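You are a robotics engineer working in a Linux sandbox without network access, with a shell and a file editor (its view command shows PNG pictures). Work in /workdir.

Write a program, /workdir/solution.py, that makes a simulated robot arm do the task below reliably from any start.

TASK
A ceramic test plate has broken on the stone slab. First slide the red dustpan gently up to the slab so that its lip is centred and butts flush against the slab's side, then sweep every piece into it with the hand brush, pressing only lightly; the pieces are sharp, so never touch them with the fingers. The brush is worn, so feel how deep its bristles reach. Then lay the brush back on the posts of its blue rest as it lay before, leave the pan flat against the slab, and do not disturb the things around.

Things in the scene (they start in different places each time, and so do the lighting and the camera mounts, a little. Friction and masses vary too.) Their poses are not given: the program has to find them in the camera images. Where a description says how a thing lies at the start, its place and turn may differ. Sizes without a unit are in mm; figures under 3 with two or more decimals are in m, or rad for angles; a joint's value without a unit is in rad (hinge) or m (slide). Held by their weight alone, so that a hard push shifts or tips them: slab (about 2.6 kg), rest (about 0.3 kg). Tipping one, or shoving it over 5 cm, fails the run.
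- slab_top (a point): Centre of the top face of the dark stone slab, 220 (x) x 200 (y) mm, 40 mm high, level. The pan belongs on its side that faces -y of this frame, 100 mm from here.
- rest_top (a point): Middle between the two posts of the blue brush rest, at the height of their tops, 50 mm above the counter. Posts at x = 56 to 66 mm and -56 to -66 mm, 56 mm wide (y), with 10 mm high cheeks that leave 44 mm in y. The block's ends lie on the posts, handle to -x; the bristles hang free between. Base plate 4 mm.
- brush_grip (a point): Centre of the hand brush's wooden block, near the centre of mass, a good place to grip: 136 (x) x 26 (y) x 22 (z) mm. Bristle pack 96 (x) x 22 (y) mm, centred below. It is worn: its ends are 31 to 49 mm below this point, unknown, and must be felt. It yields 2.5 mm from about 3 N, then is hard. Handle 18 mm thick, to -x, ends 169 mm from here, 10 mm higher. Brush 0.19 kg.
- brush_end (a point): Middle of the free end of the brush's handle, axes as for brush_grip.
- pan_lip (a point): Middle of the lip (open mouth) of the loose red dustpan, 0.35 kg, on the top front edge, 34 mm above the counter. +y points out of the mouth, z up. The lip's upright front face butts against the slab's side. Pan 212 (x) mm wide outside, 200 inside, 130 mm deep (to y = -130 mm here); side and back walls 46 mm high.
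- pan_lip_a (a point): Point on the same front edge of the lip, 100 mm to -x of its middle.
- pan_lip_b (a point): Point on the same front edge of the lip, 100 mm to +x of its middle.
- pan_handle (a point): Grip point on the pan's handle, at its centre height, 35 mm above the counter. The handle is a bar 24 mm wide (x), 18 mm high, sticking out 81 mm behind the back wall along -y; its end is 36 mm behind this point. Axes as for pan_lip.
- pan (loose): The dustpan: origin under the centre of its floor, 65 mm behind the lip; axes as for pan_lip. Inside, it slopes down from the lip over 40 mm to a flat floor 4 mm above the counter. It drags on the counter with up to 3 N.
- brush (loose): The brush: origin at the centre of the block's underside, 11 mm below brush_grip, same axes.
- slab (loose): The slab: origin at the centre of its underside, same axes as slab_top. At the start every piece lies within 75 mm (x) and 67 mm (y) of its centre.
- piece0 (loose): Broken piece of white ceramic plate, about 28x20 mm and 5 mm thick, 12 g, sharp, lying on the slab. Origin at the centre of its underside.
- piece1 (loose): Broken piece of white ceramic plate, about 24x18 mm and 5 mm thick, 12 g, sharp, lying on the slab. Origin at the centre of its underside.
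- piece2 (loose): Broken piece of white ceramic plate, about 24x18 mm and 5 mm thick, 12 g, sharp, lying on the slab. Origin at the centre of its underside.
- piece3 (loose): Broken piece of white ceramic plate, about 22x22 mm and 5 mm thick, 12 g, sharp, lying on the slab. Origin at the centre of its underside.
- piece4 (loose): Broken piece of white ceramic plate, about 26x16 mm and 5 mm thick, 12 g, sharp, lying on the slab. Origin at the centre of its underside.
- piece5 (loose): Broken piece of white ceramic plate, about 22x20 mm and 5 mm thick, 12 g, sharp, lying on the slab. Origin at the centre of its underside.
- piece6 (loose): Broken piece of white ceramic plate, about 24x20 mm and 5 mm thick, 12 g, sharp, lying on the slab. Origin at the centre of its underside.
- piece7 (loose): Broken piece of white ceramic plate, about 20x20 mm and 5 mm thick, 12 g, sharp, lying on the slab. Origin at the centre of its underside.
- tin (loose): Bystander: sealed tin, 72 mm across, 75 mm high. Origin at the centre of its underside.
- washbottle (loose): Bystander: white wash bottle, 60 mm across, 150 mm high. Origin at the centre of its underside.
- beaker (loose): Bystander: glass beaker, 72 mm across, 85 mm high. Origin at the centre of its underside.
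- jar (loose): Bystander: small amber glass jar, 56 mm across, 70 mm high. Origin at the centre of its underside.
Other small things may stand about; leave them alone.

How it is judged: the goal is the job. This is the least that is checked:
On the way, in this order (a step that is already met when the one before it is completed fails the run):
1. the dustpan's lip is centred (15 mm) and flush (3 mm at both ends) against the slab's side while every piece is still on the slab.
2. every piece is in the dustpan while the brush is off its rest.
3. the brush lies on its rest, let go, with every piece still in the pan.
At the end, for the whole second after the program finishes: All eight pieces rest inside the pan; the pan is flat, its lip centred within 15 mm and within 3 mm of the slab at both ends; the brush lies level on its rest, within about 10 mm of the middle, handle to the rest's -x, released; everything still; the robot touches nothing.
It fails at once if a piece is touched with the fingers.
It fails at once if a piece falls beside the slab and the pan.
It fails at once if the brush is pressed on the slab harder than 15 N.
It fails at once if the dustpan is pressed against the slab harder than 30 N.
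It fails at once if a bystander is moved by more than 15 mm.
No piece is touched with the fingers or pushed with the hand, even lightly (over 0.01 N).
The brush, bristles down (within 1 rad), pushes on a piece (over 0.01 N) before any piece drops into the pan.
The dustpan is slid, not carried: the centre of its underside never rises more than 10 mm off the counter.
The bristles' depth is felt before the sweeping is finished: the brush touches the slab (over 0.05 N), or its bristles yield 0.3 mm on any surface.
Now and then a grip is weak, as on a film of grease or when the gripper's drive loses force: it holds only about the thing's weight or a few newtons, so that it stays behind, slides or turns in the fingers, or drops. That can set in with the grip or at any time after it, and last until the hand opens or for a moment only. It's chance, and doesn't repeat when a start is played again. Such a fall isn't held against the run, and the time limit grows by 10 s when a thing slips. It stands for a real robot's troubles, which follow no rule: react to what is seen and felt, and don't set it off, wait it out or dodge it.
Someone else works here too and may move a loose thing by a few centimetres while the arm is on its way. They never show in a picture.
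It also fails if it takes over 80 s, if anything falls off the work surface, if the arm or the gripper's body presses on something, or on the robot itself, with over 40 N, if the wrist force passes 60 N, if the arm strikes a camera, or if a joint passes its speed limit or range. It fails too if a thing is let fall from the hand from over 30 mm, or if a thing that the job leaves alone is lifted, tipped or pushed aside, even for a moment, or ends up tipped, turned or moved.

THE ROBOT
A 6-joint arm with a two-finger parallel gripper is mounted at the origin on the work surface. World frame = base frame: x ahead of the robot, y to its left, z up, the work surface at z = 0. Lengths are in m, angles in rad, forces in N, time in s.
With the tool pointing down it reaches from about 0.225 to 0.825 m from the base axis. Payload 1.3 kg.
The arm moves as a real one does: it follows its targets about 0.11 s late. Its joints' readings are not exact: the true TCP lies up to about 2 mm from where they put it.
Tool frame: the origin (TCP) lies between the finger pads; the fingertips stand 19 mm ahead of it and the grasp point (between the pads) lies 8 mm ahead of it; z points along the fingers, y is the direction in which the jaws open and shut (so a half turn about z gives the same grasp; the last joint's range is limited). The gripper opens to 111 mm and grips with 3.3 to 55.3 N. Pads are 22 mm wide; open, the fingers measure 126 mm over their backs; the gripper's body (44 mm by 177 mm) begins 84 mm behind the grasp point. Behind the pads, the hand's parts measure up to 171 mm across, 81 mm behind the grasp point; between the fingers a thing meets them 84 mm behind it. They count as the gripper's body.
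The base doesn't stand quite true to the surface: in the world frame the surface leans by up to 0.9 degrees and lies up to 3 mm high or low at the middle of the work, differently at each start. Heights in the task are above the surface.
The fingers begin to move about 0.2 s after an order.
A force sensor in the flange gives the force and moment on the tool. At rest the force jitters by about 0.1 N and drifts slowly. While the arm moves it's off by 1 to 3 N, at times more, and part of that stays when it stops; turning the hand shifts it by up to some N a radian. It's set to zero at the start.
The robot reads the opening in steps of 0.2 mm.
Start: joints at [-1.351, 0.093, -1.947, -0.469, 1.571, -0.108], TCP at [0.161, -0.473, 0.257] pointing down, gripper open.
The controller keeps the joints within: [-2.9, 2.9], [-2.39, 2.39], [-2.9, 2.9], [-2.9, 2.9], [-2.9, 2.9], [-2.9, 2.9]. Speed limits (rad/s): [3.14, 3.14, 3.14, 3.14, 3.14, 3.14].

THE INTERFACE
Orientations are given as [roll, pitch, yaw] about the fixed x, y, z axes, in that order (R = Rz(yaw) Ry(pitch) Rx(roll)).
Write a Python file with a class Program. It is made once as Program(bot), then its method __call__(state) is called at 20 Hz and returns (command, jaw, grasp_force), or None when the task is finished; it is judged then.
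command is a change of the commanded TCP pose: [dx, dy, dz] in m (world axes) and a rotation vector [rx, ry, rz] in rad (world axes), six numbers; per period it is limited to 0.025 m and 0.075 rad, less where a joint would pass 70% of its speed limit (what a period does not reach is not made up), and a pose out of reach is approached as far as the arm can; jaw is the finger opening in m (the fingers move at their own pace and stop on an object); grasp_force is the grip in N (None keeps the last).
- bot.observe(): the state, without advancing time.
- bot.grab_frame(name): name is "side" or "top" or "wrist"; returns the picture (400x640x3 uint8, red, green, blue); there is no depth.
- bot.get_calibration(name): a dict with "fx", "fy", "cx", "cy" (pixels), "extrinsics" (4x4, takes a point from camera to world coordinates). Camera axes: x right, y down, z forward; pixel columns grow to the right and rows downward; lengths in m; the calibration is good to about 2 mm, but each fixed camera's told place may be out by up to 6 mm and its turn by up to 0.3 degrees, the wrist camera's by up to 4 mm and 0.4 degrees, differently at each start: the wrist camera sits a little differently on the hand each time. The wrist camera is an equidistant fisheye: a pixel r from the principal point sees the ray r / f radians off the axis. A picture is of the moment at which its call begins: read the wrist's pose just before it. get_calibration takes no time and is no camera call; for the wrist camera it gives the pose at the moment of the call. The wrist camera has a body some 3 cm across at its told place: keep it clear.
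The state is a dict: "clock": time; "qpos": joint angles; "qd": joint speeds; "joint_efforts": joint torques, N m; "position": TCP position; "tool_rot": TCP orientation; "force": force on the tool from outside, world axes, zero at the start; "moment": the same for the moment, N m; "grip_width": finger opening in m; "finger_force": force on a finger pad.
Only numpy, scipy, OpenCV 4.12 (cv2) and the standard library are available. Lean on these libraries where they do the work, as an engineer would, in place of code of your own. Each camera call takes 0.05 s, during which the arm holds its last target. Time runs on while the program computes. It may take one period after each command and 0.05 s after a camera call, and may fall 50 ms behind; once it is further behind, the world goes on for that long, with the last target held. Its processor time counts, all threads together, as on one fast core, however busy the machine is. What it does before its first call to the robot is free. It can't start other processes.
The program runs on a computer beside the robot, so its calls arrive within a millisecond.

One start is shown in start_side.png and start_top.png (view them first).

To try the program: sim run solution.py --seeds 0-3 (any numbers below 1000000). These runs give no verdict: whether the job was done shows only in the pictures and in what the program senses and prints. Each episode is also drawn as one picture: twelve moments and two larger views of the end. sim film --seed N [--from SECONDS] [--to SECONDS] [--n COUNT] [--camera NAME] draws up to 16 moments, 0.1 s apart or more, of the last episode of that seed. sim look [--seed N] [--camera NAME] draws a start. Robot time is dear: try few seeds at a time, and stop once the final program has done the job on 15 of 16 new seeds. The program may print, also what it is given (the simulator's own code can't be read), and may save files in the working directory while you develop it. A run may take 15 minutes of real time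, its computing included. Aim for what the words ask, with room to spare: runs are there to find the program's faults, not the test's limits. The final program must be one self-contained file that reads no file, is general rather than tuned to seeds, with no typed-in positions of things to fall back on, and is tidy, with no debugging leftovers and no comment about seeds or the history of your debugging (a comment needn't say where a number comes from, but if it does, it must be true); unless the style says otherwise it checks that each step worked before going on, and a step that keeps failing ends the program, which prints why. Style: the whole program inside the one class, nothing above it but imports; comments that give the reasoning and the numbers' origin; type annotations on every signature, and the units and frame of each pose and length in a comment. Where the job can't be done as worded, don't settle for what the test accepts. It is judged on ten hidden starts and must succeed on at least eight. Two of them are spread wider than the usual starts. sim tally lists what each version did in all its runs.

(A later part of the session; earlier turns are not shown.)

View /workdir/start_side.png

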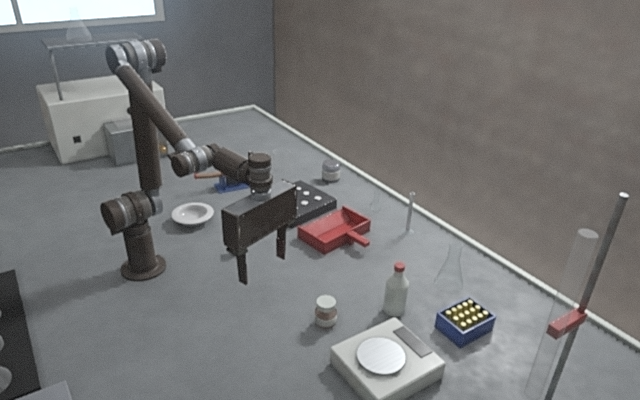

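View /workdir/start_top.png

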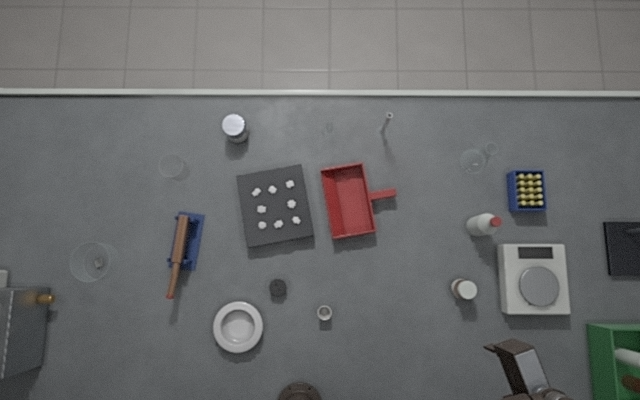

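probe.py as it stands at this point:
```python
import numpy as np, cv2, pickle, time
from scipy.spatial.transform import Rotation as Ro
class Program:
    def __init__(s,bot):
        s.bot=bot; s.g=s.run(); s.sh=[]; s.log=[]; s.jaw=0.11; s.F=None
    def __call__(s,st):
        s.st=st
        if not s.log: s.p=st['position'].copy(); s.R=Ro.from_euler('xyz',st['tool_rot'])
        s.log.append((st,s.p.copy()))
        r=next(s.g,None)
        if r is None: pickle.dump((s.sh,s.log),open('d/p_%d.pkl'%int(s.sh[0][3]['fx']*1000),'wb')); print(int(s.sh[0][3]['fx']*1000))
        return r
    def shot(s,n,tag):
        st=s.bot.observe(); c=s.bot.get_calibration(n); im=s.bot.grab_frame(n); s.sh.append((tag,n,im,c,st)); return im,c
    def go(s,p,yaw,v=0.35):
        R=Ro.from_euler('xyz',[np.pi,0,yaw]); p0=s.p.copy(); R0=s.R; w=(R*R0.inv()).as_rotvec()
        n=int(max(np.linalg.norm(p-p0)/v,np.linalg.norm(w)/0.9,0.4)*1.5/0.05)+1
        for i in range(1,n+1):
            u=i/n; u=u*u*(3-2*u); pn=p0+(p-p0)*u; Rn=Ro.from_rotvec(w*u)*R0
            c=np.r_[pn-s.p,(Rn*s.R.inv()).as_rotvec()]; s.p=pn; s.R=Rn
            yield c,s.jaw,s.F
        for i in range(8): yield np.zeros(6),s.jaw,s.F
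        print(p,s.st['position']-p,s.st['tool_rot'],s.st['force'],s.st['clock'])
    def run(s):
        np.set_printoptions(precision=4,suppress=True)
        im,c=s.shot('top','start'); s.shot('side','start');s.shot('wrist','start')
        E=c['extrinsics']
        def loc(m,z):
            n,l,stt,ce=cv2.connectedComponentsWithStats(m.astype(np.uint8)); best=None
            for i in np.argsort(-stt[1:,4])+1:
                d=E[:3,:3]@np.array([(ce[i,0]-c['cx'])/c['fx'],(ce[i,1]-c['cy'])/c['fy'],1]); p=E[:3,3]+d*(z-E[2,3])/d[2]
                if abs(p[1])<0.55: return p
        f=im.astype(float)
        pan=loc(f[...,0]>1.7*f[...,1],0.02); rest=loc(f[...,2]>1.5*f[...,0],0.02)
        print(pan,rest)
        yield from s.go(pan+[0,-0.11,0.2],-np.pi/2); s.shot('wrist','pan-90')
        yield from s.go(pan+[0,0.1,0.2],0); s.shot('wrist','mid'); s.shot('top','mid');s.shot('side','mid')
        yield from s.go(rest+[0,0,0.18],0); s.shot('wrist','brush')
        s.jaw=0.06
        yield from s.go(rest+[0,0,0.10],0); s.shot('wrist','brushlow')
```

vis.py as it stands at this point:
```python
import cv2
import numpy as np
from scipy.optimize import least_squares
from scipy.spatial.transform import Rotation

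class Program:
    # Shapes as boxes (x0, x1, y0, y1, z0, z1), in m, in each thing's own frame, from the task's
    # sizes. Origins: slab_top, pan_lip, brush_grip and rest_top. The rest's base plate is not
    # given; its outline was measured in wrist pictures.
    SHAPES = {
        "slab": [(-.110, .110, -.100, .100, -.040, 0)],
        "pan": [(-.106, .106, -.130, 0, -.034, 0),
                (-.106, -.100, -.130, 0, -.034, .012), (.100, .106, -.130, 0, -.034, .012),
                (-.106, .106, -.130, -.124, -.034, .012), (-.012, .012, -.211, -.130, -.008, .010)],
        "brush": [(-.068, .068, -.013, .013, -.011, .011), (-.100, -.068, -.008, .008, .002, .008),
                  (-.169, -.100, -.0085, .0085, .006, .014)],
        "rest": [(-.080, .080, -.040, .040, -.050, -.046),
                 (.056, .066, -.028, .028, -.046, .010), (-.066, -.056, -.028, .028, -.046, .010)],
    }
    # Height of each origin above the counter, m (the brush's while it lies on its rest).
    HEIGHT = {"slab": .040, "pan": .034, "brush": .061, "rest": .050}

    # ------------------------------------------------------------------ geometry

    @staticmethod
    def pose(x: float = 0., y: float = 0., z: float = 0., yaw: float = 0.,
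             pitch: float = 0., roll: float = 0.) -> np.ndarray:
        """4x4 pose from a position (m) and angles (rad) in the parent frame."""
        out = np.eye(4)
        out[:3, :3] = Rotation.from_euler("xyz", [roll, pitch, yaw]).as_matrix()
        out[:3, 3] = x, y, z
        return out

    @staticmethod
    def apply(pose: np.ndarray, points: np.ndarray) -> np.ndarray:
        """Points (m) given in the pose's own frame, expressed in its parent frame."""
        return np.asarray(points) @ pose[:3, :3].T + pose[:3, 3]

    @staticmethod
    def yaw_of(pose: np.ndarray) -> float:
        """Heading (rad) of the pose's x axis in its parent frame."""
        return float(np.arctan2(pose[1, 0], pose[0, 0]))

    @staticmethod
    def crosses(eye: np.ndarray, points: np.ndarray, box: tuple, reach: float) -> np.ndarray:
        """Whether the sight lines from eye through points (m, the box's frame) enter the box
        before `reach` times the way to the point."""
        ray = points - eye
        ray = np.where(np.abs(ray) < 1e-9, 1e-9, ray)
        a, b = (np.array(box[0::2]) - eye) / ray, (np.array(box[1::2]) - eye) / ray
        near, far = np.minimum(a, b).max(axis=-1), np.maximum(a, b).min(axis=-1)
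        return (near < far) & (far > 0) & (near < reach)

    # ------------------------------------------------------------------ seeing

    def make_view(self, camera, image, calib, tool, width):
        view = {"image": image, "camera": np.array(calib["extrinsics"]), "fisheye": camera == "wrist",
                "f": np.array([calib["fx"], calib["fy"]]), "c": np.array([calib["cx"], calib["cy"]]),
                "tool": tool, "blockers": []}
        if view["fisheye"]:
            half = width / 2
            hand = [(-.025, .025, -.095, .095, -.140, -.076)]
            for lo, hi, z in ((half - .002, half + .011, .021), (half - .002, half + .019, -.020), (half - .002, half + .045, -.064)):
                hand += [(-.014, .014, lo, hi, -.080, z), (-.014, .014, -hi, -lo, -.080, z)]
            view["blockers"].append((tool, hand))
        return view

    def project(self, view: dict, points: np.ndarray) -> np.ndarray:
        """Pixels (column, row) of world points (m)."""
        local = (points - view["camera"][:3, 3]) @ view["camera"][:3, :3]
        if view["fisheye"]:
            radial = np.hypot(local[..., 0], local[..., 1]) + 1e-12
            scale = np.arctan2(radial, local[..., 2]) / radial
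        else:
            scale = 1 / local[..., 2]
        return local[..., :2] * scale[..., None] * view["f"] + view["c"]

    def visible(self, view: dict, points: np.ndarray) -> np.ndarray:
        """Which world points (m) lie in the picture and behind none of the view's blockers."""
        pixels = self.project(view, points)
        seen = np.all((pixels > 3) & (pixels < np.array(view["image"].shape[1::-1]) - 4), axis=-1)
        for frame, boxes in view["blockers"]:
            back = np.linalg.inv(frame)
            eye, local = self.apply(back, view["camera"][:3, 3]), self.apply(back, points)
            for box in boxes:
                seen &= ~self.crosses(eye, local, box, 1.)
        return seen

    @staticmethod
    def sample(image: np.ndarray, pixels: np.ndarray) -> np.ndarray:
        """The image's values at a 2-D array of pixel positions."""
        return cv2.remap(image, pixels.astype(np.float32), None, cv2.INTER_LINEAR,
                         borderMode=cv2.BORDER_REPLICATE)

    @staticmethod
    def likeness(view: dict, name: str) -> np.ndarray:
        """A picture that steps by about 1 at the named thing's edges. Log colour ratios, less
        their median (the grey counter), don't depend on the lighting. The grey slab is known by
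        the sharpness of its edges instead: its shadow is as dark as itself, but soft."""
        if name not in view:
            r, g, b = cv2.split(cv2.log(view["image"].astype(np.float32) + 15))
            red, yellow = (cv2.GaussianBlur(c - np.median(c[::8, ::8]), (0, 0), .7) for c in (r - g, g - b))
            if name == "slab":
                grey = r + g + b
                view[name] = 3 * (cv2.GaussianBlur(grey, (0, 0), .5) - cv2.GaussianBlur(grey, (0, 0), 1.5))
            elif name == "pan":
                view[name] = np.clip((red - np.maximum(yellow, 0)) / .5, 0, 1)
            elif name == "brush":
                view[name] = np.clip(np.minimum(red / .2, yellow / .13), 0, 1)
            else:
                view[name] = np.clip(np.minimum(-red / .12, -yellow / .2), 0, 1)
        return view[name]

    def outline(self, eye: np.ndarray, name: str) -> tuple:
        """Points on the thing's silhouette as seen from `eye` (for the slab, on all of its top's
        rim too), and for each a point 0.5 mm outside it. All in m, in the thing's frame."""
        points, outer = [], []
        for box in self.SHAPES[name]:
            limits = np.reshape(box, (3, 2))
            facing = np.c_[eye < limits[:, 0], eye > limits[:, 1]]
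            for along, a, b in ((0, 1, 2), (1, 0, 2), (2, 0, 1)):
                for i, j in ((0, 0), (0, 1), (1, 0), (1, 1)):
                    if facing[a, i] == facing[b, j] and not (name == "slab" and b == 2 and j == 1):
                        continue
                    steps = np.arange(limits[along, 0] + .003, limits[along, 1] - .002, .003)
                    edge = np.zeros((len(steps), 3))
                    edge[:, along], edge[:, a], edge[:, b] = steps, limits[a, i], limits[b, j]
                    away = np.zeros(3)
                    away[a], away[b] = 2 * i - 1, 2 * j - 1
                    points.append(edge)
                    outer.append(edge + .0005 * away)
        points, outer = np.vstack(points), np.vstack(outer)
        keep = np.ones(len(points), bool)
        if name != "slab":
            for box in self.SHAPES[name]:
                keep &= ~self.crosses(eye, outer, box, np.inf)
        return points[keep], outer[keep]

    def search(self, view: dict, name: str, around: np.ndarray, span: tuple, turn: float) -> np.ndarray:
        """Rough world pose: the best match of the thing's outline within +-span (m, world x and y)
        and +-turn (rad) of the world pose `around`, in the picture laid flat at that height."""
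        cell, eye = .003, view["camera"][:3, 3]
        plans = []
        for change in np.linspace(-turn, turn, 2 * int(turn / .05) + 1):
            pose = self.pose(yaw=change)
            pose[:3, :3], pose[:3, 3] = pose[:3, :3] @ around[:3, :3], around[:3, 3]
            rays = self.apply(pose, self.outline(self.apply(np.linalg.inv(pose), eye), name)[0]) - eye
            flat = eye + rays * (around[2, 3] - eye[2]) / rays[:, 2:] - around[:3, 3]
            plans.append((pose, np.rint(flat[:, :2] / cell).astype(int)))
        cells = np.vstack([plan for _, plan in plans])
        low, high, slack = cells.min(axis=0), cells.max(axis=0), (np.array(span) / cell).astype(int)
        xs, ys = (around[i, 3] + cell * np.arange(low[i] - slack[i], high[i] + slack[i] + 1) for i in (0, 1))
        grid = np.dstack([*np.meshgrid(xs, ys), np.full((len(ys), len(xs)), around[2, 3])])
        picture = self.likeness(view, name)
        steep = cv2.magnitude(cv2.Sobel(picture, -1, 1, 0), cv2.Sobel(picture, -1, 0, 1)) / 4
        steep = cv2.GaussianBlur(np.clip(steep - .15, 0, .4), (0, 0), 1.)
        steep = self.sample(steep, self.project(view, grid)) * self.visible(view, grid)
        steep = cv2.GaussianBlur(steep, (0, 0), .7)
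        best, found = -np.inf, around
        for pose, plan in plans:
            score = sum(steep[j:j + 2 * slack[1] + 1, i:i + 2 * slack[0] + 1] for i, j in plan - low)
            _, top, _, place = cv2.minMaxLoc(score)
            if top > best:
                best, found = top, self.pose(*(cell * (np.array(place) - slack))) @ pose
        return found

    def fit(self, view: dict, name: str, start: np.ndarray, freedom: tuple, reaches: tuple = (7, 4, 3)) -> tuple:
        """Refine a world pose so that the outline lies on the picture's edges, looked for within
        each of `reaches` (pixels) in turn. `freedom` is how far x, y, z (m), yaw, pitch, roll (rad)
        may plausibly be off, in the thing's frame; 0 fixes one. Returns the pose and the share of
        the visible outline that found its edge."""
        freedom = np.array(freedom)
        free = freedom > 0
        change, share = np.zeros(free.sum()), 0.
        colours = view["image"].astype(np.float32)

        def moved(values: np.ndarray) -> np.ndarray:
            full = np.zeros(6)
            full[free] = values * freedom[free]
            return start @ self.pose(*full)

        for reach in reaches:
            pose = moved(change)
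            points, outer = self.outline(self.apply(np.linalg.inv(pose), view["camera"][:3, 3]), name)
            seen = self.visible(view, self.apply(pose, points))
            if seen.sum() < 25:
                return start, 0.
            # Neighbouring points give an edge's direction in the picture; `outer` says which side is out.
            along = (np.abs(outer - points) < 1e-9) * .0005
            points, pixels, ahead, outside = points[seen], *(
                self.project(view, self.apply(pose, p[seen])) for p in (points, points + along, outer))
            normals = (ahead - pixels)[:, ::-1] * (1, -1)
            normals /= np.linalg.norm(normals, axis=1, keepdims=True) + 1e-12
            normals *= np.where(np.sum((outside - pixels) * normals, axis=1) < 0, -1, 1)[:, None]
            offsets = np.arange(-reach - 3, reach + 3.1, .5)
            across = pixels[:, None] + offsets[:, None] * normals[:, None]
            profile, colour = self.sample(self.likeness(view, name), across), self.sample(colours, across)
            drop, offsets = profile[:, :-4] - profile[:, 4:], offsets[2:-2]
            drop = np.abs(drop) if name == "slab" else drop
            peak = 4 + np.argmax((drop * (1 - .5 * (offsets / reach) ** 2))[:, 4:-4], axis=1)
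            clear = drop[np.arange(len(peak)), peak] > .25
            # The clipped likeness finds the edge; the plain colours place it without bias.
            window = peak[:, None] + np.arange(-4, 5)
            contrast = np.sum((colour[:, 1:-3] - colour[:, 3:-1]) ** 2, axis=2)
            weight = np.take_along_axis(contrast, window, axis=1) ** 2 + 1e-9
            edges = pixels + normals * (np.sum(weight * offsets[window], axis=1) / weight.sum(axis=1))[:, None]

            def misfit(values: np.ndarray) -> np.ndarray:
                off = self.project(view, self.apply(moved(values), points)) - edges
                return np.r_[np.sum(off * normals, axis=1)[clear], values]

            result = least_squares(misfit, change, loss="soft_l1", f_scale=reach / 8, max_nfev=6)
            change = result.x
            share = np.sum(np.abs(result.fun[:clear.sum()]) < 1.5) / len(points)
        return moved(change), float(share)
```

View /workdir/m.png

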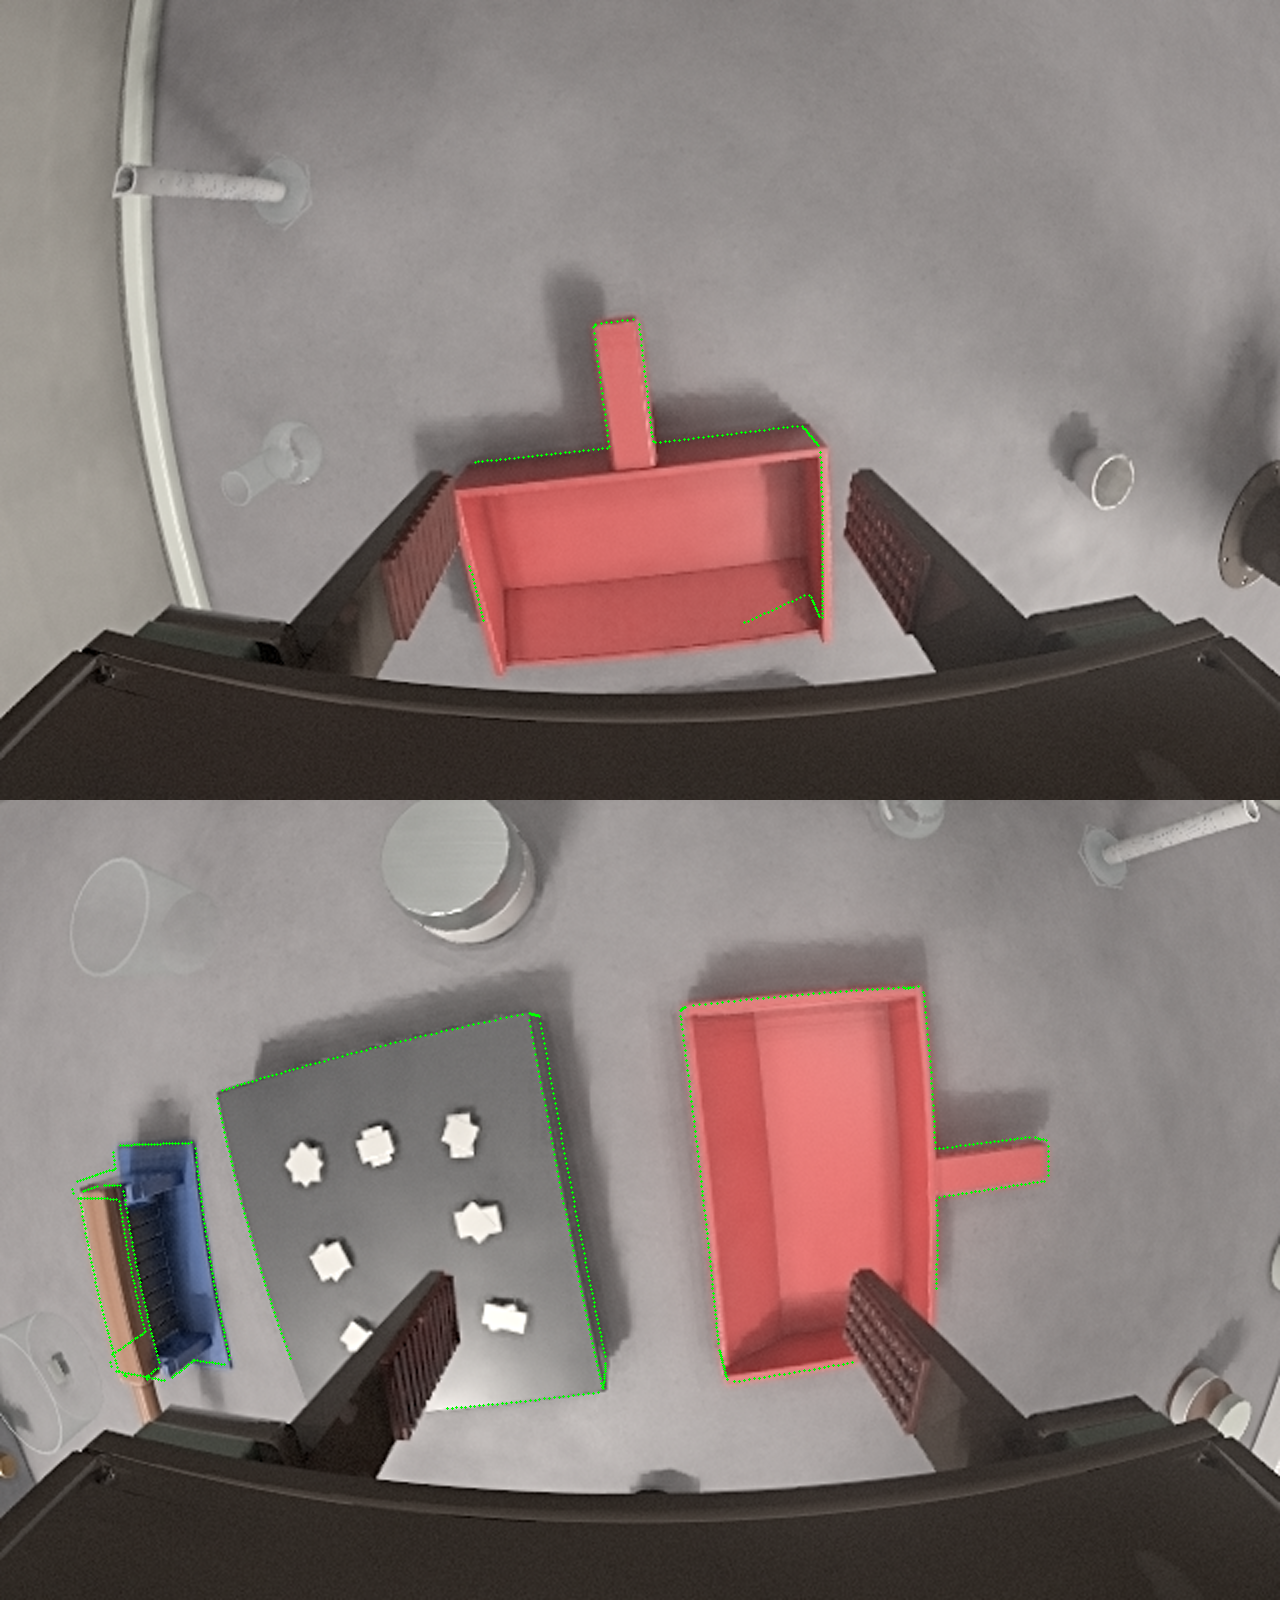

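```bash
cd /workdir; python3 - <<'E'
s=open('probe.py').read()
s=s.replace("int(s.sh[0][3]['fx']*1000)","int(abs(s.sh[0][3]['extrinsics'][1][3])*1e6)")
a=s.index("        yield from s.go(pan+[0,-0.11")
s=s[:a]+'''        yield from s.go(pan+[0,0.04,0.22],-np.pi/2); s.shot('wrist','both-90')
        yield from s.go(pan+[0,-0.11,0.12],-np.pi/2); s.shot('wrist','pan-90')
        yield from s.go(pan+[-0.05,0.1,0.2],0); s.shot('wrist','mid')
        yield from s.go(rest+[-0.03,-0.1,0.18],0); s.shot('wrist','between')
        yield from s.go(rest+[-0.03,0,0.12],0); s.shot('wrist','brush')
'''
open('probe.py','w').write(s)
E
rm d/*; sim run probe.py --seeds 0,2,3 | grep -v '^    \['; ls d
```

```text
seed 0: ran (11.65 s)
  peaks (forces smoothed over 0.04 s; joint_speed as a share of its limit): {'wrist_N': 2.83, 'joint_speed': 0.32}
  printed:
    71013
seed 2: ran (11.25 s)
  peaks (forces smoothed over 0.04 s; joint_speed as a share of its limit): {'wrist_N': 2.77, 'joint_speed': 0.34}
  printed:
    47024
seed 3: ran (11.45 s)
  peaks (forces smoothed over 0.04 s; joint_speed as a share of its limit): {'wrist_N': 2.92, 'joint_speed': 0.31}
  printed:
    55532
seed 0 drawn, picture: /workdir/pics/film_8_0.png
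seed 2 drawn, picture: /workdir/pics/film_8_2.png
seed 3 drawn, picture: /workdir/pics/film_8_3.png
3 run
p_47024.pkl
p_55532.pkl
p_71013.pkl
```

```bash
cd /workdir; sed -i 's/            def misfit(values/            self.dbg=(points[clear],edges[clear],normals[clear])\n            def misfit(values/' vis.py; cat > ba.py <<'E'
import pickle,cv2,numpy as np,time,glob,sys
from vis import Program
from scipy.optimize import least_squares
np.set_printoptions(precision=4,suppress=True,linewidth=200)
P=Program(); N=('pan','slab','brush','rest')
def V(s):
    st=s[4]; r=st['tool_rot']; return P.make_view(s[1],s[2],s[3],P.pose(*st['position'],r[2],r[1],r[0]),st['grip_width'])
allim=[]
for f in sorted(glob.glob('d/p_*.pkl')):
  sh,log=pickle.load(open(f,'rb')); poses={}; obs=[]; ims=[]
  v=V(sh[0])
  for n in N:
    p=P.search(v,n,P.pose(.55,.1,P.HEIGHT[n]),(.3,.55),.6) if n!='rest' else poses['brush']@P.pose(z=-.011)
    p=P.search(v,n,p,(.03,.03),.1); poses[n],sc=P.fit(v,n,p,(.01,.01,0,.1,0,0)); print('top',n,poses[n][:3,3],round(P.yaw_of(poses[n]),4),round(sc,2))
  for s,names in zip(sh[3:],(('pan','slab'),('pan',),('pan','slab'),N,('slab','brush','rest'))):
    v=V(s); im=s[2][...,::-1].copy()
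    for n in names:
        p=P.search(v,n,poses[n],(.05,.05),.2); q,sc=P.fit(v,n,p,(.01,.01,.005,.1,0,0))
        print(s[0],n,q[:3,3],round(P.yaw_of(q),4),round(sc,2))
        if sc>.5: obs.append((v,n,q,*P.dbg))
        for u in P.project(v,P.apply(q,P.dbg[0]))[::2]: cv2.circle(im,(int(u[0]+.5),int(u[1]+.5)),0,(0,255,0),-1)
    ims.append(im)
  allim.append(np.vstack(ims[:4]))
  vals={n:[sorted(set(np.array(P.SHAPES[n])[:,2*a:2*a+2].ravel())) for a in range(3)] for n in N}
  keys=[(n,a,x) for n in N for a in range(3) for x in vals[n][a]]
  p0={n:[o[2] for o in obs if o[1]==n][-1] for n in N}
  def res(x):
    out=[]
    for v,n,q,pts,e,nr in obs:
        v=dict(v); v['camera']=v['camera']@P.pose(*x[:6]); v['f']=v['f']*(1+x[8]); pts2=pts.copy()
        for k,(nn,a,val) in enumerate(keys):
            if nn==n: pts2[np.abs(pts[:,a]-val)<1e-9,a]+=x[25+k]
        i=9+4*N.index(n); T=p0[n]@P.pose(*x[i:i+4]); T[:3,:3]=P.pose(pitch=x[6],roll=x[7])[:3,:3]@T[:3,:3]
        out.append(np.sum((P.project(v,P.apply(T,pts2))-e)*nr,1))
    return np.r_[np.concatenate(out),x[:3]/.002,x[3:6]/.004,x[25:]/.001]
  r=least_squares(res,np.zeros(25+len(keys)),loss='soft_l1',f_scale=.4,x_scale=.001,max_nfev=30); x=r.x
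  print('med',np.median(np.abs(r.fun)),'cam',x[:6],'tilt',x[6:8],'f',x[8])
  for j,n in enumerate(N):
    T=p0[n]@P.pose(*x[9+4*j:13+4*j]); print(' ',n,T[:3,3],round(P.yaw_of(T),4),[(k[1],round(float(k[2])*1e3),round(float(d)*1e3,1)) for k,d in zip(keys,x[25:]) if k[0]==n and abs(d)>3e-4])
cv2.imwrite('m.png',np.hstack(allim))
E
OMP_NUM_THREADS=1 OPENBLAS_NUM_THREADS=1 python3 ba.py
```

View /workdir/m.png

```text
top pan [0.5379 0.0165 0.034 ] -0.3996 0.9
top slab [0.5414 0.1847 0.04  ] -0.1703 0.89
top brush [0.5363 0.3888 0.061 ] -0.0831 0.85
top rest [0.5263 0.3863 0.05  ] -0.1052 0.27
both-90 pan [0.5269 0.0226 0.029 ] -0.3893 0.93
both-90 slab [0.5333 0.1913 0.0333] -0.1689 1.0
pan-90 pan [0.5296 0.025  0.0286] -0.3925 0.88
mid pan [0.5244 0.0168 0.0292] -0.3892 0.82
mid slab [0.5322 0.1838 0.0373] -0.1673 0.82
between pan [0.5238 0.0162 0.0307] -0.3892 0.96
between slab [0.5309 0.1804 0.0386] -0.1712 0.83
between brush [0.5261 0.3875 0.0532] -0.0847 0.9
between rest [0.5154 0.3455 0.0467] -0.106 0.33
brush slab [0.5306 0.179  0.0377] -0.1651 0.98
brush brush [0.537  0.3829 0.0597] -0.0933 0.87
brush rest [0.5229 0.3832 0.0547] -0.1072 0.58
med 0.2280328282266229 cam [-0.0002 -0.0004 -0.0003 -0.0056 -0.0014  0.0052] tilt [-0.005   0.0114] f -0.004874354621843457
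  pan [0.5285 0.0208 0.036 ] -0.3855 [(0, -106, 0.6), (0, -12, 1.1), (0, 12, -0.5), (0, 100, -0.6), (0, 106, -0.8), (1, -211, 1.4), (1, 0, -3.0), (2, -34, -1.2), (2, -8, 2.1), (2, 0, -3.6)]
  slab [0.5333 0.183  0.0438] -0.1633 [(0, -110, 2.0), (0, 110, -0.5), (1, -100, 1.6), (1, 100, -1.5)]
  brush [0.5281 0.3845 0.0628] -0.0916 [(0, -68, 0.4), (0, 68, -2.4), (1, -8, -0.6), (1, 8, 0.4), (2, -11, 5.8), (2, 6, -0.3), (2, 11, 0.3), (2, 14, -2.8)]
  rest [0.5256 0.3832 0.061 ] -0.1032 [(0, -80, -1.3), (1, -40, 0.9), (1, 40, -1.0)]
top pan [0.6037 0.0072 0.034 ] -0.1384 0.83
top slab [0.6109 0.1836 0.04  ] 0.036 0.91
top brush [0.5721 0.3764 0.061 ] 0.0847 0.8
top rest [0.5652 0.3717 0.05  ] 0.0157 0.4
both-90 pan [0.6003 0.0133 0.0311] -0.1401 0.95
both-90 slab [0.6068 0.1899 0.0383] 0.0406 1.0
pan-90 pan [0.5986 0.018  0.0248] -0.1304 0.9
mid pan [0.599  0.0111 0.0285] -0.1408 0.92
mid slab [0.6066 0.1895 0.038 ] 0.036 0.82
between pan [0.5985 0.0113 0.0302] -0.1391 0.97
between slab [0.6067 0.1865 0.038 ] 0.0296 0.99
between brush [0.5676 0.3847 0.0432] 0.0514 0.82
between rest [0.5698 0.3723 0.0684] 0.0053 0.49
brush slab [0.6068 0.1851 0.0376] 0.0298 0.98
brush brush [0.5677 0.3769 0.0546] 0.0484 0.92
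brush rest [0.5733 0.3757 0.0505] 0.0023 0.84
med 0.25210065133924103 cam [-0.0008  0.0004 -0.0001  0.0009  0.0046  0.0004] tilt [-0.0108 -0.0017] f -0.0048322587283541555
  pan [0.5992 0.0136 0.0363] -0.1385 [(0, -106, 0.4), (0, -100, 0.7), (0, -12, 1.7), (0, 12, -0.3), (0, 100, -1.2), (0, 106, -0.7), (1, -211, 1.6), (1, 0, -3.0), (2, -34, -1.0), (2, 0, 2.5)]
  slab [0.606  0.1861 0.044 ] 0.0321 [(0, -110, 1.5), (0, 110, -0.6), (1, -100, 1.6), (1, 100, -0.6), (2, -40, 0.8), (2, 0, -0.5)]
  brush [0.5714 0.3756 0.0616] 0.0434 [(0, -100, 0.4), (0, 68, -4.9), (1, -13, 0.6), (1, -8, -0.4), (1, 8, -0.7), (2, -11, 4.3), (2, 8, -0.6)]
  rest [0.5727 0.375  0.0522] 0.0019 [(0, -66, -0.8), (0, -56, 0.3), (1, -40, 0.3), (1, 28, -0.8)]
top pan [0.5795 0.0246 0.034 ] -0.0831 0.95
top slab [0.5957 0.1807 0.04  ] -0.2 0.87
top brush [0.5503 0.4385 0.061 ] -0.1509 0.68
top rest [0.5432 0.4409 0.05  ] -0.1509 0.39
both-90 pan [0.5684 0.0288 0.0352] -0.0754 0.87
both-90 slab [0.5871 0.1847 0.0418] -0.1951 0.99
pan-90 pan [0.5674 0.0333 0.0294] -0.0746 0.96
mid pan [0.5662 0.0237 0.0316] -0.0795 0.89
mid slab [0.5841 0.1811 0.0437] -0.1953 0.84
between pan [0.5662 0.0236 0.0334] -0.0749 0.99
between slab [0.5844 0.1775 0.041 ] -0.1896 0.84
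between brush [0.5377 0.4381 0.0498] -0.1757 0.96
between rest [0.5454 0.468  0.0637] -0.1511 0.09
brush slab [0.5846 0.1752 0.0411] -0.1885 0.98
brush brush [0.5383 0.4307 0.0578] -0.1744 0.84
brush rest [0.5412 0.4347 0.0576] -0.1475 0.69
med 0.27012911227141 cam [-0.0013 -0.0012 -0.0007  0.0032  0.0047  0.0014] tilt [0.0031 0.0051] f -0.005254560898488183
  pan [0.5684 0.0272 0.0411] -0.0782 [(0, -106, 0.9), (0, -100, 1.8), (0, -12, 1.0), (0, 12, -1.0), (0, 100, -1.6), (0, 106, -0.5), (1, -211, 2.0), (1, 0, -3.6), (2, -34, -1.1), (2, -8, -0.6), (2, 0, 2.5)]
  slab [0.5873 0.1792 0.0494] -0.1946 [(0, -110, 0.8), (0, 110, -1.6), (1, -100, 0.9), (1, 100, -1.6), (2, 0, -0.6)]
  brush [0.5392 0.4309 0.0696] -0.177 [(1, -13, 0.9), (1, -8, -0.4), (1, -8, -0.9), (1, 8, 0.4), (1, 8, 0.5), (1, 13, -0.6), (2, -11, 1.8), (2, 8, -1.0)]
  rest [0.5434 0.4344 0.0591] -0.15 [(1, -28, 0.8), (1, 28, -1.3)]
```

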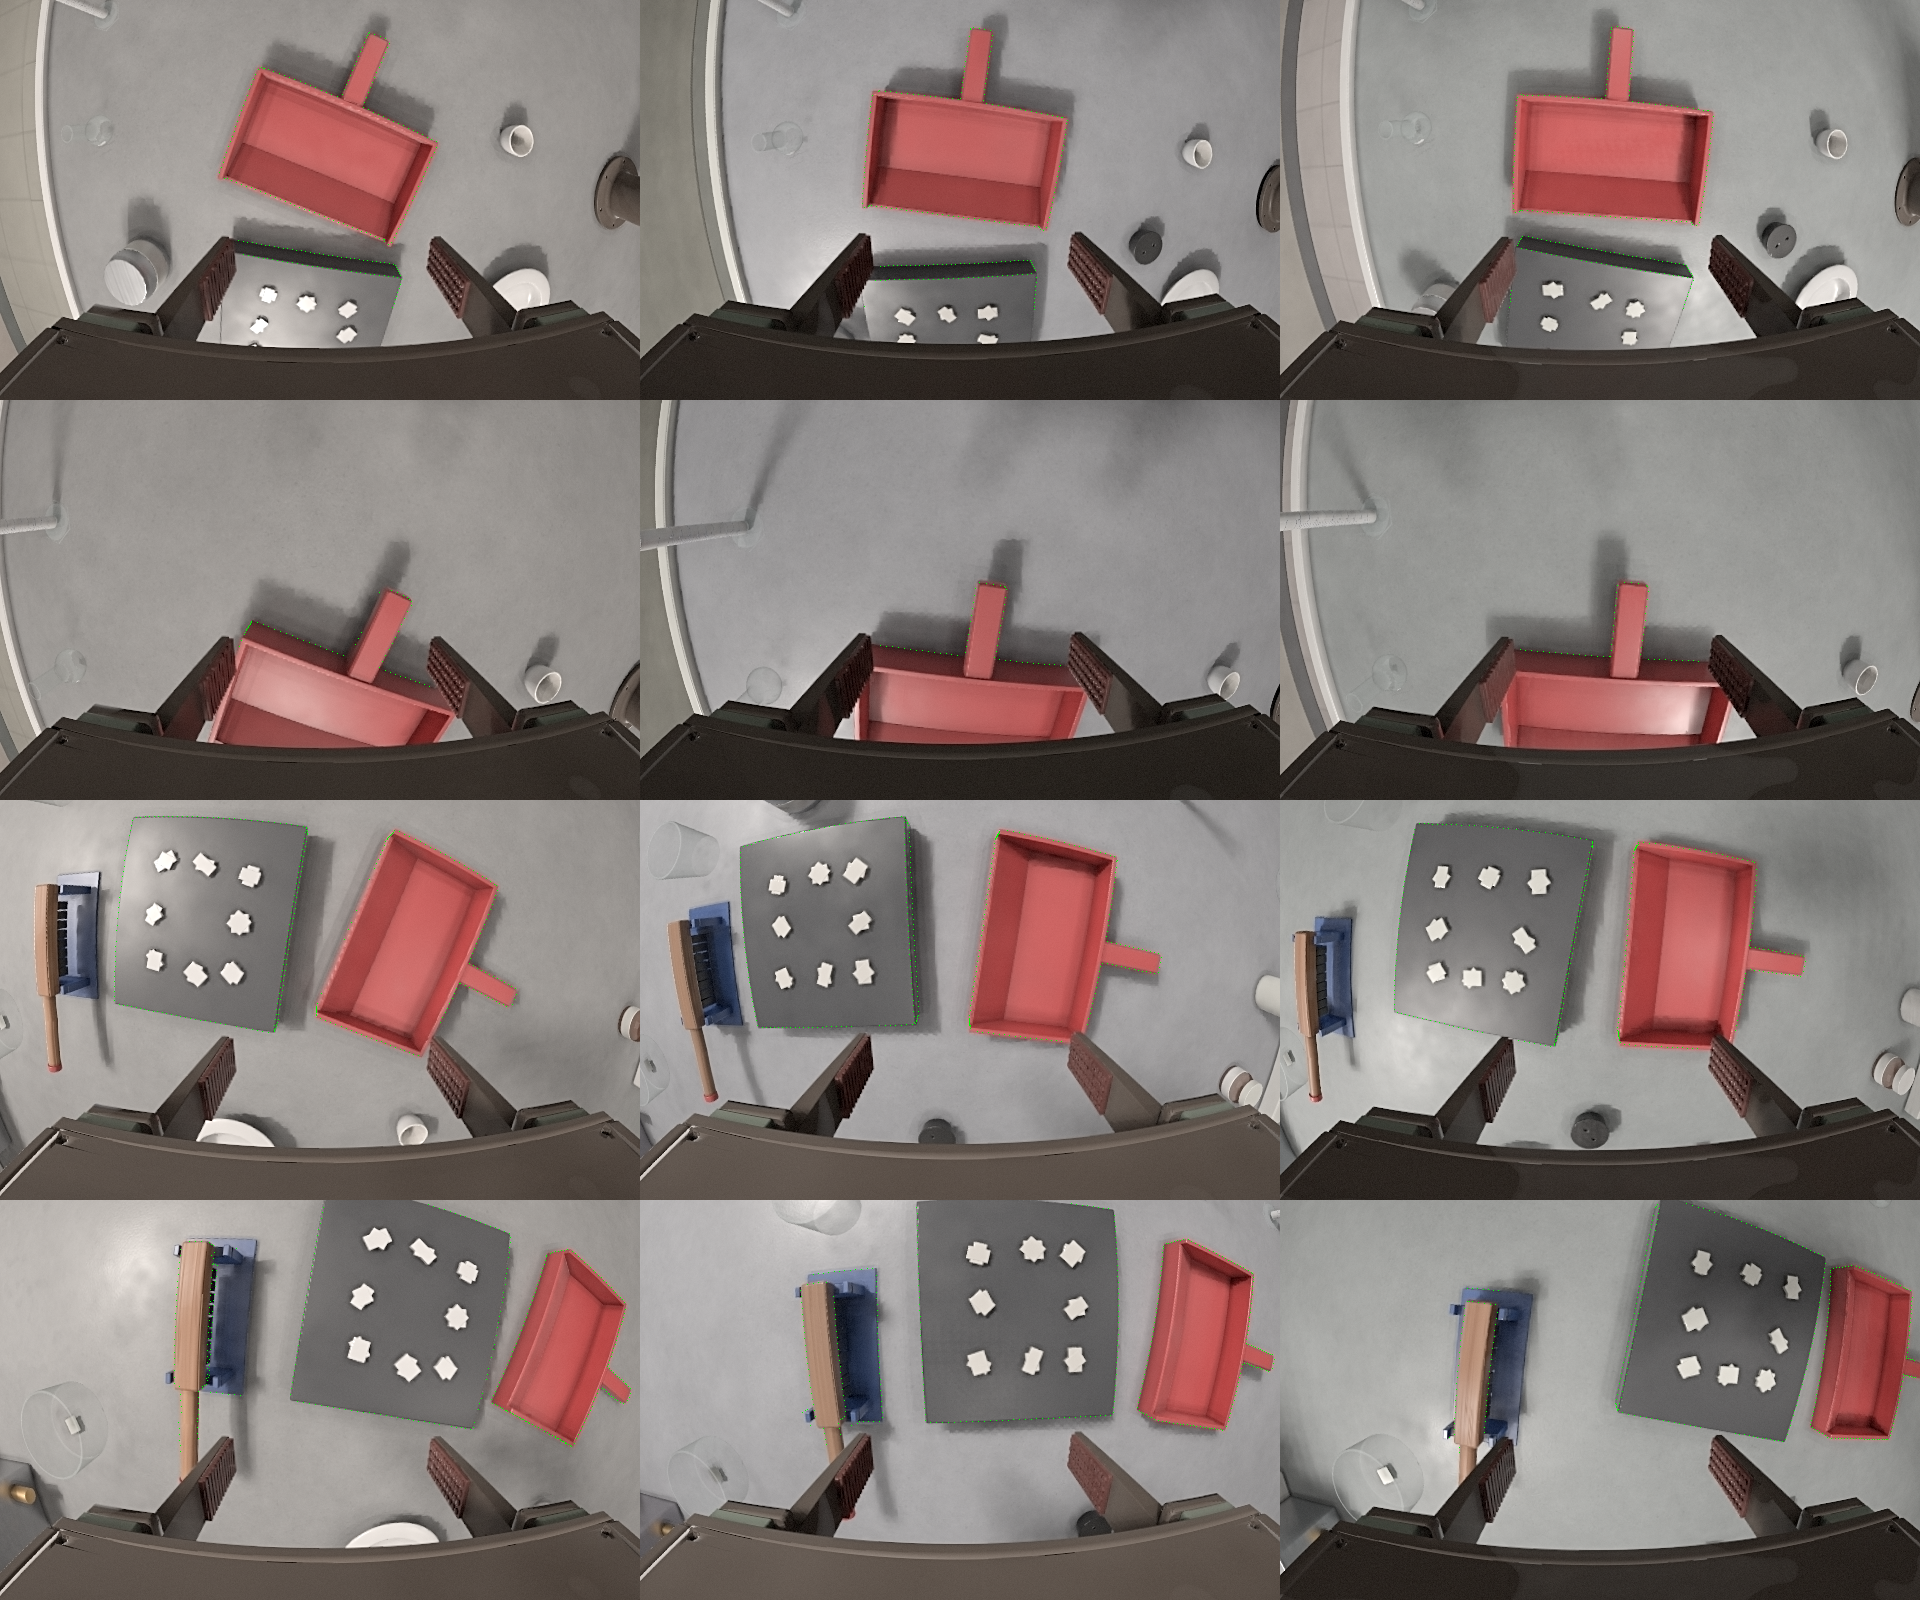

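```bash
cd /workdir; python3 - <<'E'
s=open('vis.py').read()
s=s.replace("""            weight = np.take_along_axis(contrast, window, axis=1) ** 2 + 1e-9
""","""            import os; M=os.environ.get('M')
            if name!='slab' and M!='a':
                c=colour if M=='b' else np.log(colour+15)
                c=c@np.array({'pan':(1,-.5,-.5),'brush':(1,0,-1),'rest':(-1,0,1)}[name])
                contrast=np.maximum(c[:,:-4]-c[:,4:],0)
            weight = np.take_along_axis(contrast, window, axis=1) ** 2 + 1e-9
""")
open('vis.py','w').write(s)
t=open('ba.py').read()
t=t.replace("(1+x[8])","(1+0*x[8])").replace("x[25:]/.001","x[25:]/.0003").replace("('pan','slab'),N,","('pan','slab'),('pan','slab'),").replace("return np.r_[np.concatenate(out),","o=np.concatenate(out); return np.r_[o/(1+(o/.5)**2)**.25*.5,").replace("loss='soft_l1',f_scale=.4,","")
open('ba.py','w').write(t)
E
for m in a b c; do (M=$m OMP_NUM_THREADS=1 OPENBLAS_NUM_THREADS=1 python3 ba.py | grep -v '^top' > o_$m.txt) & done; wait; for m in a b c; do echo == $m; cat o_$m.txt; done
```

```text
== a
both-90 pan [0.5269 0.0226 0.029 ] -0.3893 0.93
both-90 slab [0.5333 0.1913 0.0333] -0.1689 1.0
pan-90 pan [0.5296 0.025  0.0286] -0.3925 0.88
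mid pan [0.5244 0.0168 0.0292] -0.3892 0.82
mid slab [0.5322 0.1838 0.0373] -0.1673 0.82
between pan [0.5238 0.0162 0.0307] -0.3892 0.96
between slab [0.5309 0.1804 0.0386] -0.1712 0.83
brush slab [0.5306 0.179  0.0377] -0.1651 0.98
brush brush [0.537  0.3829 0.0597] -0.0933 0.87
brush rest [0.5229 0.3832 0.0547] -0.1072 0.58
med 0.14436821902361763 cam [-0.0013 -0.0029 -0.0008 -0.0043 -0.0008  0.0027] tilt [-0.0023  0.0168] f 11.923458376778214
  pan [0.529  0.0192 0.0323] -0.3857 [(1, -130, 0.4), (1, 0, -0.6)]
  slab [0.5355 0.183  0.041 ] -0.1651 [(0, -110, 0.5), (0, 110, -0.5), (1, -100, 0.7), (1, 100, -0.7)]
  brush [0.5418 0.3844 0.0622] -0.0904 []
  rest [0.5264 0.3842 0.0547] -0.1038 []
both-90 pan [0.6003 0.0133 0.0311] -0.1401 0.95
both-90 slab [0.6068 0.1899 0.0383] 0.0406 1.0
pan-90 pan [0.5986 0.018  0.0248] -0.1304 0.9
mid pan [0.599  0.0111 0.0285] -0.1408 0.92
mid slab [0.6066 0.1895 0.038 ] 0.036 0.82
between pan [0.5985 0.0113 0.0302] -0.1391 0.97
between slab [0.6067 0.1865 0.038 ] 0.0296 0.99
brush slab [0.6068 0.1851 0.0376] 0.0298 0.98
brush brush [0.5677 0.3769 0.0546] 0.0484 0.92
brush rest [0.5733 0.3757 0.0505] 0.0023 0.84
med 0.13679956576899993 cam [-0.0013 -0.0011 -0.0004  0.0007  0.0038  0.0005] tilt [-0.0106  0.0051] f 10.159905020542876
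  pan [0.5998 0.0122 0.0327] -0.1366 [(0, -12, 0.4), (1, -130, 0.4), (1, 0, -0.5)]
  slab [0.6077 0.1869 0.0408] 0.0316 [(0, -110, 0.4), (0, 110, -0.4), (1, -100, 0.6), (1, 100, -0.6)]
  brush [0.5688 0.3771 0.056 ] 0.0462 []
  rest [0.574  0.3757 0.0503] 0.0016 []
both-90 pan [0.5684 0.0288 0.0352] -0.0754 0.87
both-90 slab [0.5871 0.1847 0.0418] -0.1951 0.99
pan-90 pan [0.5674 0.0333 0.0294] -0.0746 0.96
mid pan [0.5662 0.0237 0.0316] -0.0795 0.89
mid slab [0.5841 0.1811 0.0437] -0.1953 0.84
between pan [0.5662 0.0236 0.0334] -0.0749 0.99
between slab [0.5844 0.1775 0.041 ] -0.1896 0.84
brush slab [0.5846 0.1752 0.0411] -0.1885 0.98
brush brush [0.5383 0.4307 0.0578] -0.1744 0.84
brush rest [0.5412 0.4347 0.0576] -0.1475 0.69
med 0.15365954612168964 cam [-0.0022 -0.0028 -0.0008  0.0028  0.0042  0.0012] tilt [0.0046 0.0147] f 325.331240075163
  pan [0.5693 0.0257 0.0374] -0.0778 [(0, 12, -0.3), (1, -130, 0.5), (1, 0, -0.6)]
  slab [0.5881 0.1794 0.0457] -0.195 [(0, -110, 0.5), (0, 110, -0.5), (1, -100, 0.6), (1, 100, -0.6)]
  brush [0.5415 0.4321 0.0582] -0.1767 []
  rest [0.5447 0.435  0.0579] -0.1501 []
== b
both-90 pan [0.527  0.0227 0.0321] -0.3893 0.99
both-90 slab [0.5333 0.1913 0.0333] -0.1689 1.0
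pan-90 pan [0.5294 0.025  0.0297] -0.3904 0.88
mid pan [0.5244 0.0173 0.0306] -0.3887 0.85
mid slab [0.5322 0.1838 0.0373] -0.1673 0.82
between pan [0.5236 0.0165 0.0316] -0.3877 0.95
between slab [0.5309 0.1804 0.0386] -0.1712 0.83
brush slab [0.5306 0.179  0.0377] -0.1651 0.98
brush brush [0.5371 0.3829 0.0573] -0.0965 0.9
brush rest [0.523  0.3833 0.0534] -0.1067 0.57
med 0.11663855054123488 cam [-0.0012 -0.0026 -0.0007 -0.0048 -0.0007  0.0033] tilt [-0.003  0.016] f 392.14883564471666
  pan [0.5288 0.0194 0.0333] -0.3848 [(1, 0, -0.4)]
  slab [0.5354 0.183  0.041 ] -0.1646 [(0, -110, 0.5), (0, 110, -0.5), (1, -100, 0.8), (1, 100, -0.8)]
  brush [0.5413 0.3844 0.0597] -0.0927 []
  rest [0.5263 0.3842 0.0534] -0.1028 []
both-90 pan [0.5999 0.013  0.0335] -0.1385 0.99
both-90 slab [0.6068 0.1899 0.0383] 0.0406 1.0
pan-90 pan [0.5982 0.0175 0.0268] -0.1306 0.96
mid pan [0.5988 0.012  0.031 ] -0.1396 0.97
mid slab [0.6066 0.1895 0.038 ] 0.036 0.82
between pan [0.5985 0.0116 0.0311] -0.1396 0.99
between slab [0.6067 0.1865 0.038 ] 0.0296 0.99
brush slab [0.6068 0.1851 0.0376] 0.0298 0.98
brush brush [0.5689 0.3784 0.0444] 0.0493 0.95
brush rest [0.5731 0.3757 0.0502] 0.0042 0.84
med 0.10810253436103925 cam [-0.0016 -0.0009 -0.0003  0.0009  0.0045  0.0006] tilt [-0.011   0.0037] f -6.224114737197127
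  pan [0.5996 0.0126 0.0338] -0.1373 [(1, 0, -0.4)]
  slab [0.6075 0.187  0.0409] 0.0317 [(0, -110, 0.4), (0, 110, -0.4), (1, -100, 0.6), (1, 100, -0.6)]
  brush [0.5697 0.3786 0.0458] 0.0474 []
  rest [0.5736 0.3758 0.05  ] 0.0035 []
both-90 pan [0.5688 0.0286 0.0375] -0.0766 0.99
both-90 slab [0.5871 0.1847 0.0418] -0.1951 0.99
pan-90 pan [0.5672 0.0334 0.0301] -0.0756 0.97
mid pan [0.5662 0.0245 0.0343] -0.0784 0.96
mid slab [0.5841 0.1811 0.0437] -0.1953 0.84
between pan [0.566  0.0236 0.034 ] -0.0743 1.0
between slab [0.5844 0.1775 0.041 ] -0.1896 0.84
brush slab [0.5846 0.1752 0.0411] -0.1885 0.98
brush brush [0.5388 0.4304 0.06  ] -0.1758 0.97
brush rest [0.541  0.4348 0.0565] -0.147 0.68
med 0.12520674417687452 cam [-0.0026 -0.0026 -0.0007  0.0027  0.0056  0.0015] tilt [0.0039 0.012 ] f -50.898509989556594
  pan [0.5693 0.0258 0.0385] -0.078 [(1, -130, 0.3), (1, 0, -0.5)]
  slab [0.588  0.1793 0.0458] -0.1947 [(0, -110, 0.5), (0, 110, -0.5), (1, -100, 0.6), (1, 100, -0.6)]
  brush [0.5418 0.4318 0.0603] -0.1768 []
  rest [0.5444 0.4351 0.0567] -0.1492 []
== c
both-90 pan [0.5263 0.0216 0.0314] -0.3874 0.97
both-90 slab [0.5333 0.1913 0.0333] -0.1689 1.0
pan-90 pan [0.5289 0.0247 0.0306] -0.3908 0.88
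mid pan [0.524  0.0163 0.0306] -0.3882 0.84
mid slab [0.5322 0.1838 0.0373] -0.1673 0.82
between pan [0.5235 0.0163 0.0311] -0.3888 0.95
between slab [0.5309 0.1804 0.0386] -0.1712 0.83
brush slab [0.5306 0.179  0.0377] -0.1651 0.98
brush brush [0.5251 0.3838 0.0599] -0.0979 0.97
brush rest [0.523  0.3832 0.0532] -0.1071 0.57
med 0.13527433539511363 cam [-0.0021 -0.0032 -0.0009 -0.0037  0.0014  0.0018] tilt [-0.0023  0.0118] f 9447.598885742345
  pan [0.5284 0.0187 0.0327] -0.3851 [(1, 0, -0.4)]
  slab [0.5354 0.183  0.0409] -0.1651 [(0, -110, 0.5), (0, 110, -0.5), (1, -100, 0.7), (1, 100, -0.7)]
  brush [0.5284 0.3857 0.0611] -0.0946 []
  rest [0.5264 0.3845 0.053 ] -0.1037 []
both-90 pan [0.5996 0.0122 0.0338] -0.1394 0.95
both-90 slab [0.6068 0.1899 0.0383] 0.0406 1.0
pan-90 pan [0.5976 0.0177 0.0263] -0.1298 0.96
mid pan [0.5986 0.0113 0.0311] -0.141 0.97
mid slab [0.6066 0.1895 0.038 ] 0.036 0.82
between pan [0.5982 0.0116 0.0312] -0.1397 0.98
between slab [0.6067 0.1865 0.038 ] 0.0296 0.99
brush slab [0.6068 0.1851 0.0376] 0.0298 0.98
brush brush [0.5682 0.3776 0.0488] 0.0483 0.96
brush rest [0.5731 0.3758 0.0494] 0.004 0.84
med 0.12868276824428224 cam [-0.0021 -0.0011 -0.0004  0.0013  0.0059 -0.0002] tilt [-0.0104  0.0004] f 4.0480492380996225
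  pan [0.5994 0.0121 0.0337] -0.1379 [(1, -130, 0.3), (1, 0, -0.5)]
  slab [0.6075 0.187  0.0408] 0.0317 [(0, -110, 0.4), (0, 110, -0.4), (1, -100, 0.6), (1, 100, -0.6)]
  brush [0.5692 0.378  0.0501] 0.0466 []
  rest [0.5737 0.376  0.0493] 0.0033 []
both-90 pan [0.5688 0.0278 0.0379] -0.0753 0.96
both-90 slab [0.5871 0.1847 0.0418] -0.1951 0.99
pan-90 pan [0.5671 0.0331 0.0306] -0.0748 0.95
mid pan [0.5665 0.0241 0.0351] -0.0782 0.95
mid slab [0.5841 0.1811 0.0437] -0.1953 0.84
between pan [0.5661 0.0232 0.0335] -0.0738 1.0
between slab [0.5844 0.1775 0.041 ] -0.1896 0.84
brush slab [0.5846 0.1752 0.0411] -0.1885 0.98
brush brush [0.5386 0.4302 0.0646] -0.1766 0.99
brush rest [0.5411 0.4349 0.056 ] -0.1471 0.68
med 0.14163972334715383 cam [-0.0032 -0.0027 -0.0007  0.0031  0.0073  0.0012] tilt [0.0041 0.0098] f -1054.2261124859149
  pan [0.5694 0.0255 0.0385] -0.0769 [(1, -130, 0.4), (1, 0, -0.5)]
  slab [0.5879 0.1793 0.0459] -0.1946 [(0, -110, 0.5), (0, 110, -0.5), (1, -100, 0.6), (1, 100, -0.6)]
  brush [0.5416 0.4319 0.0654] -0.1773 []
  rest [0.5445 0.4354 0.0561] -0.1488 []
```

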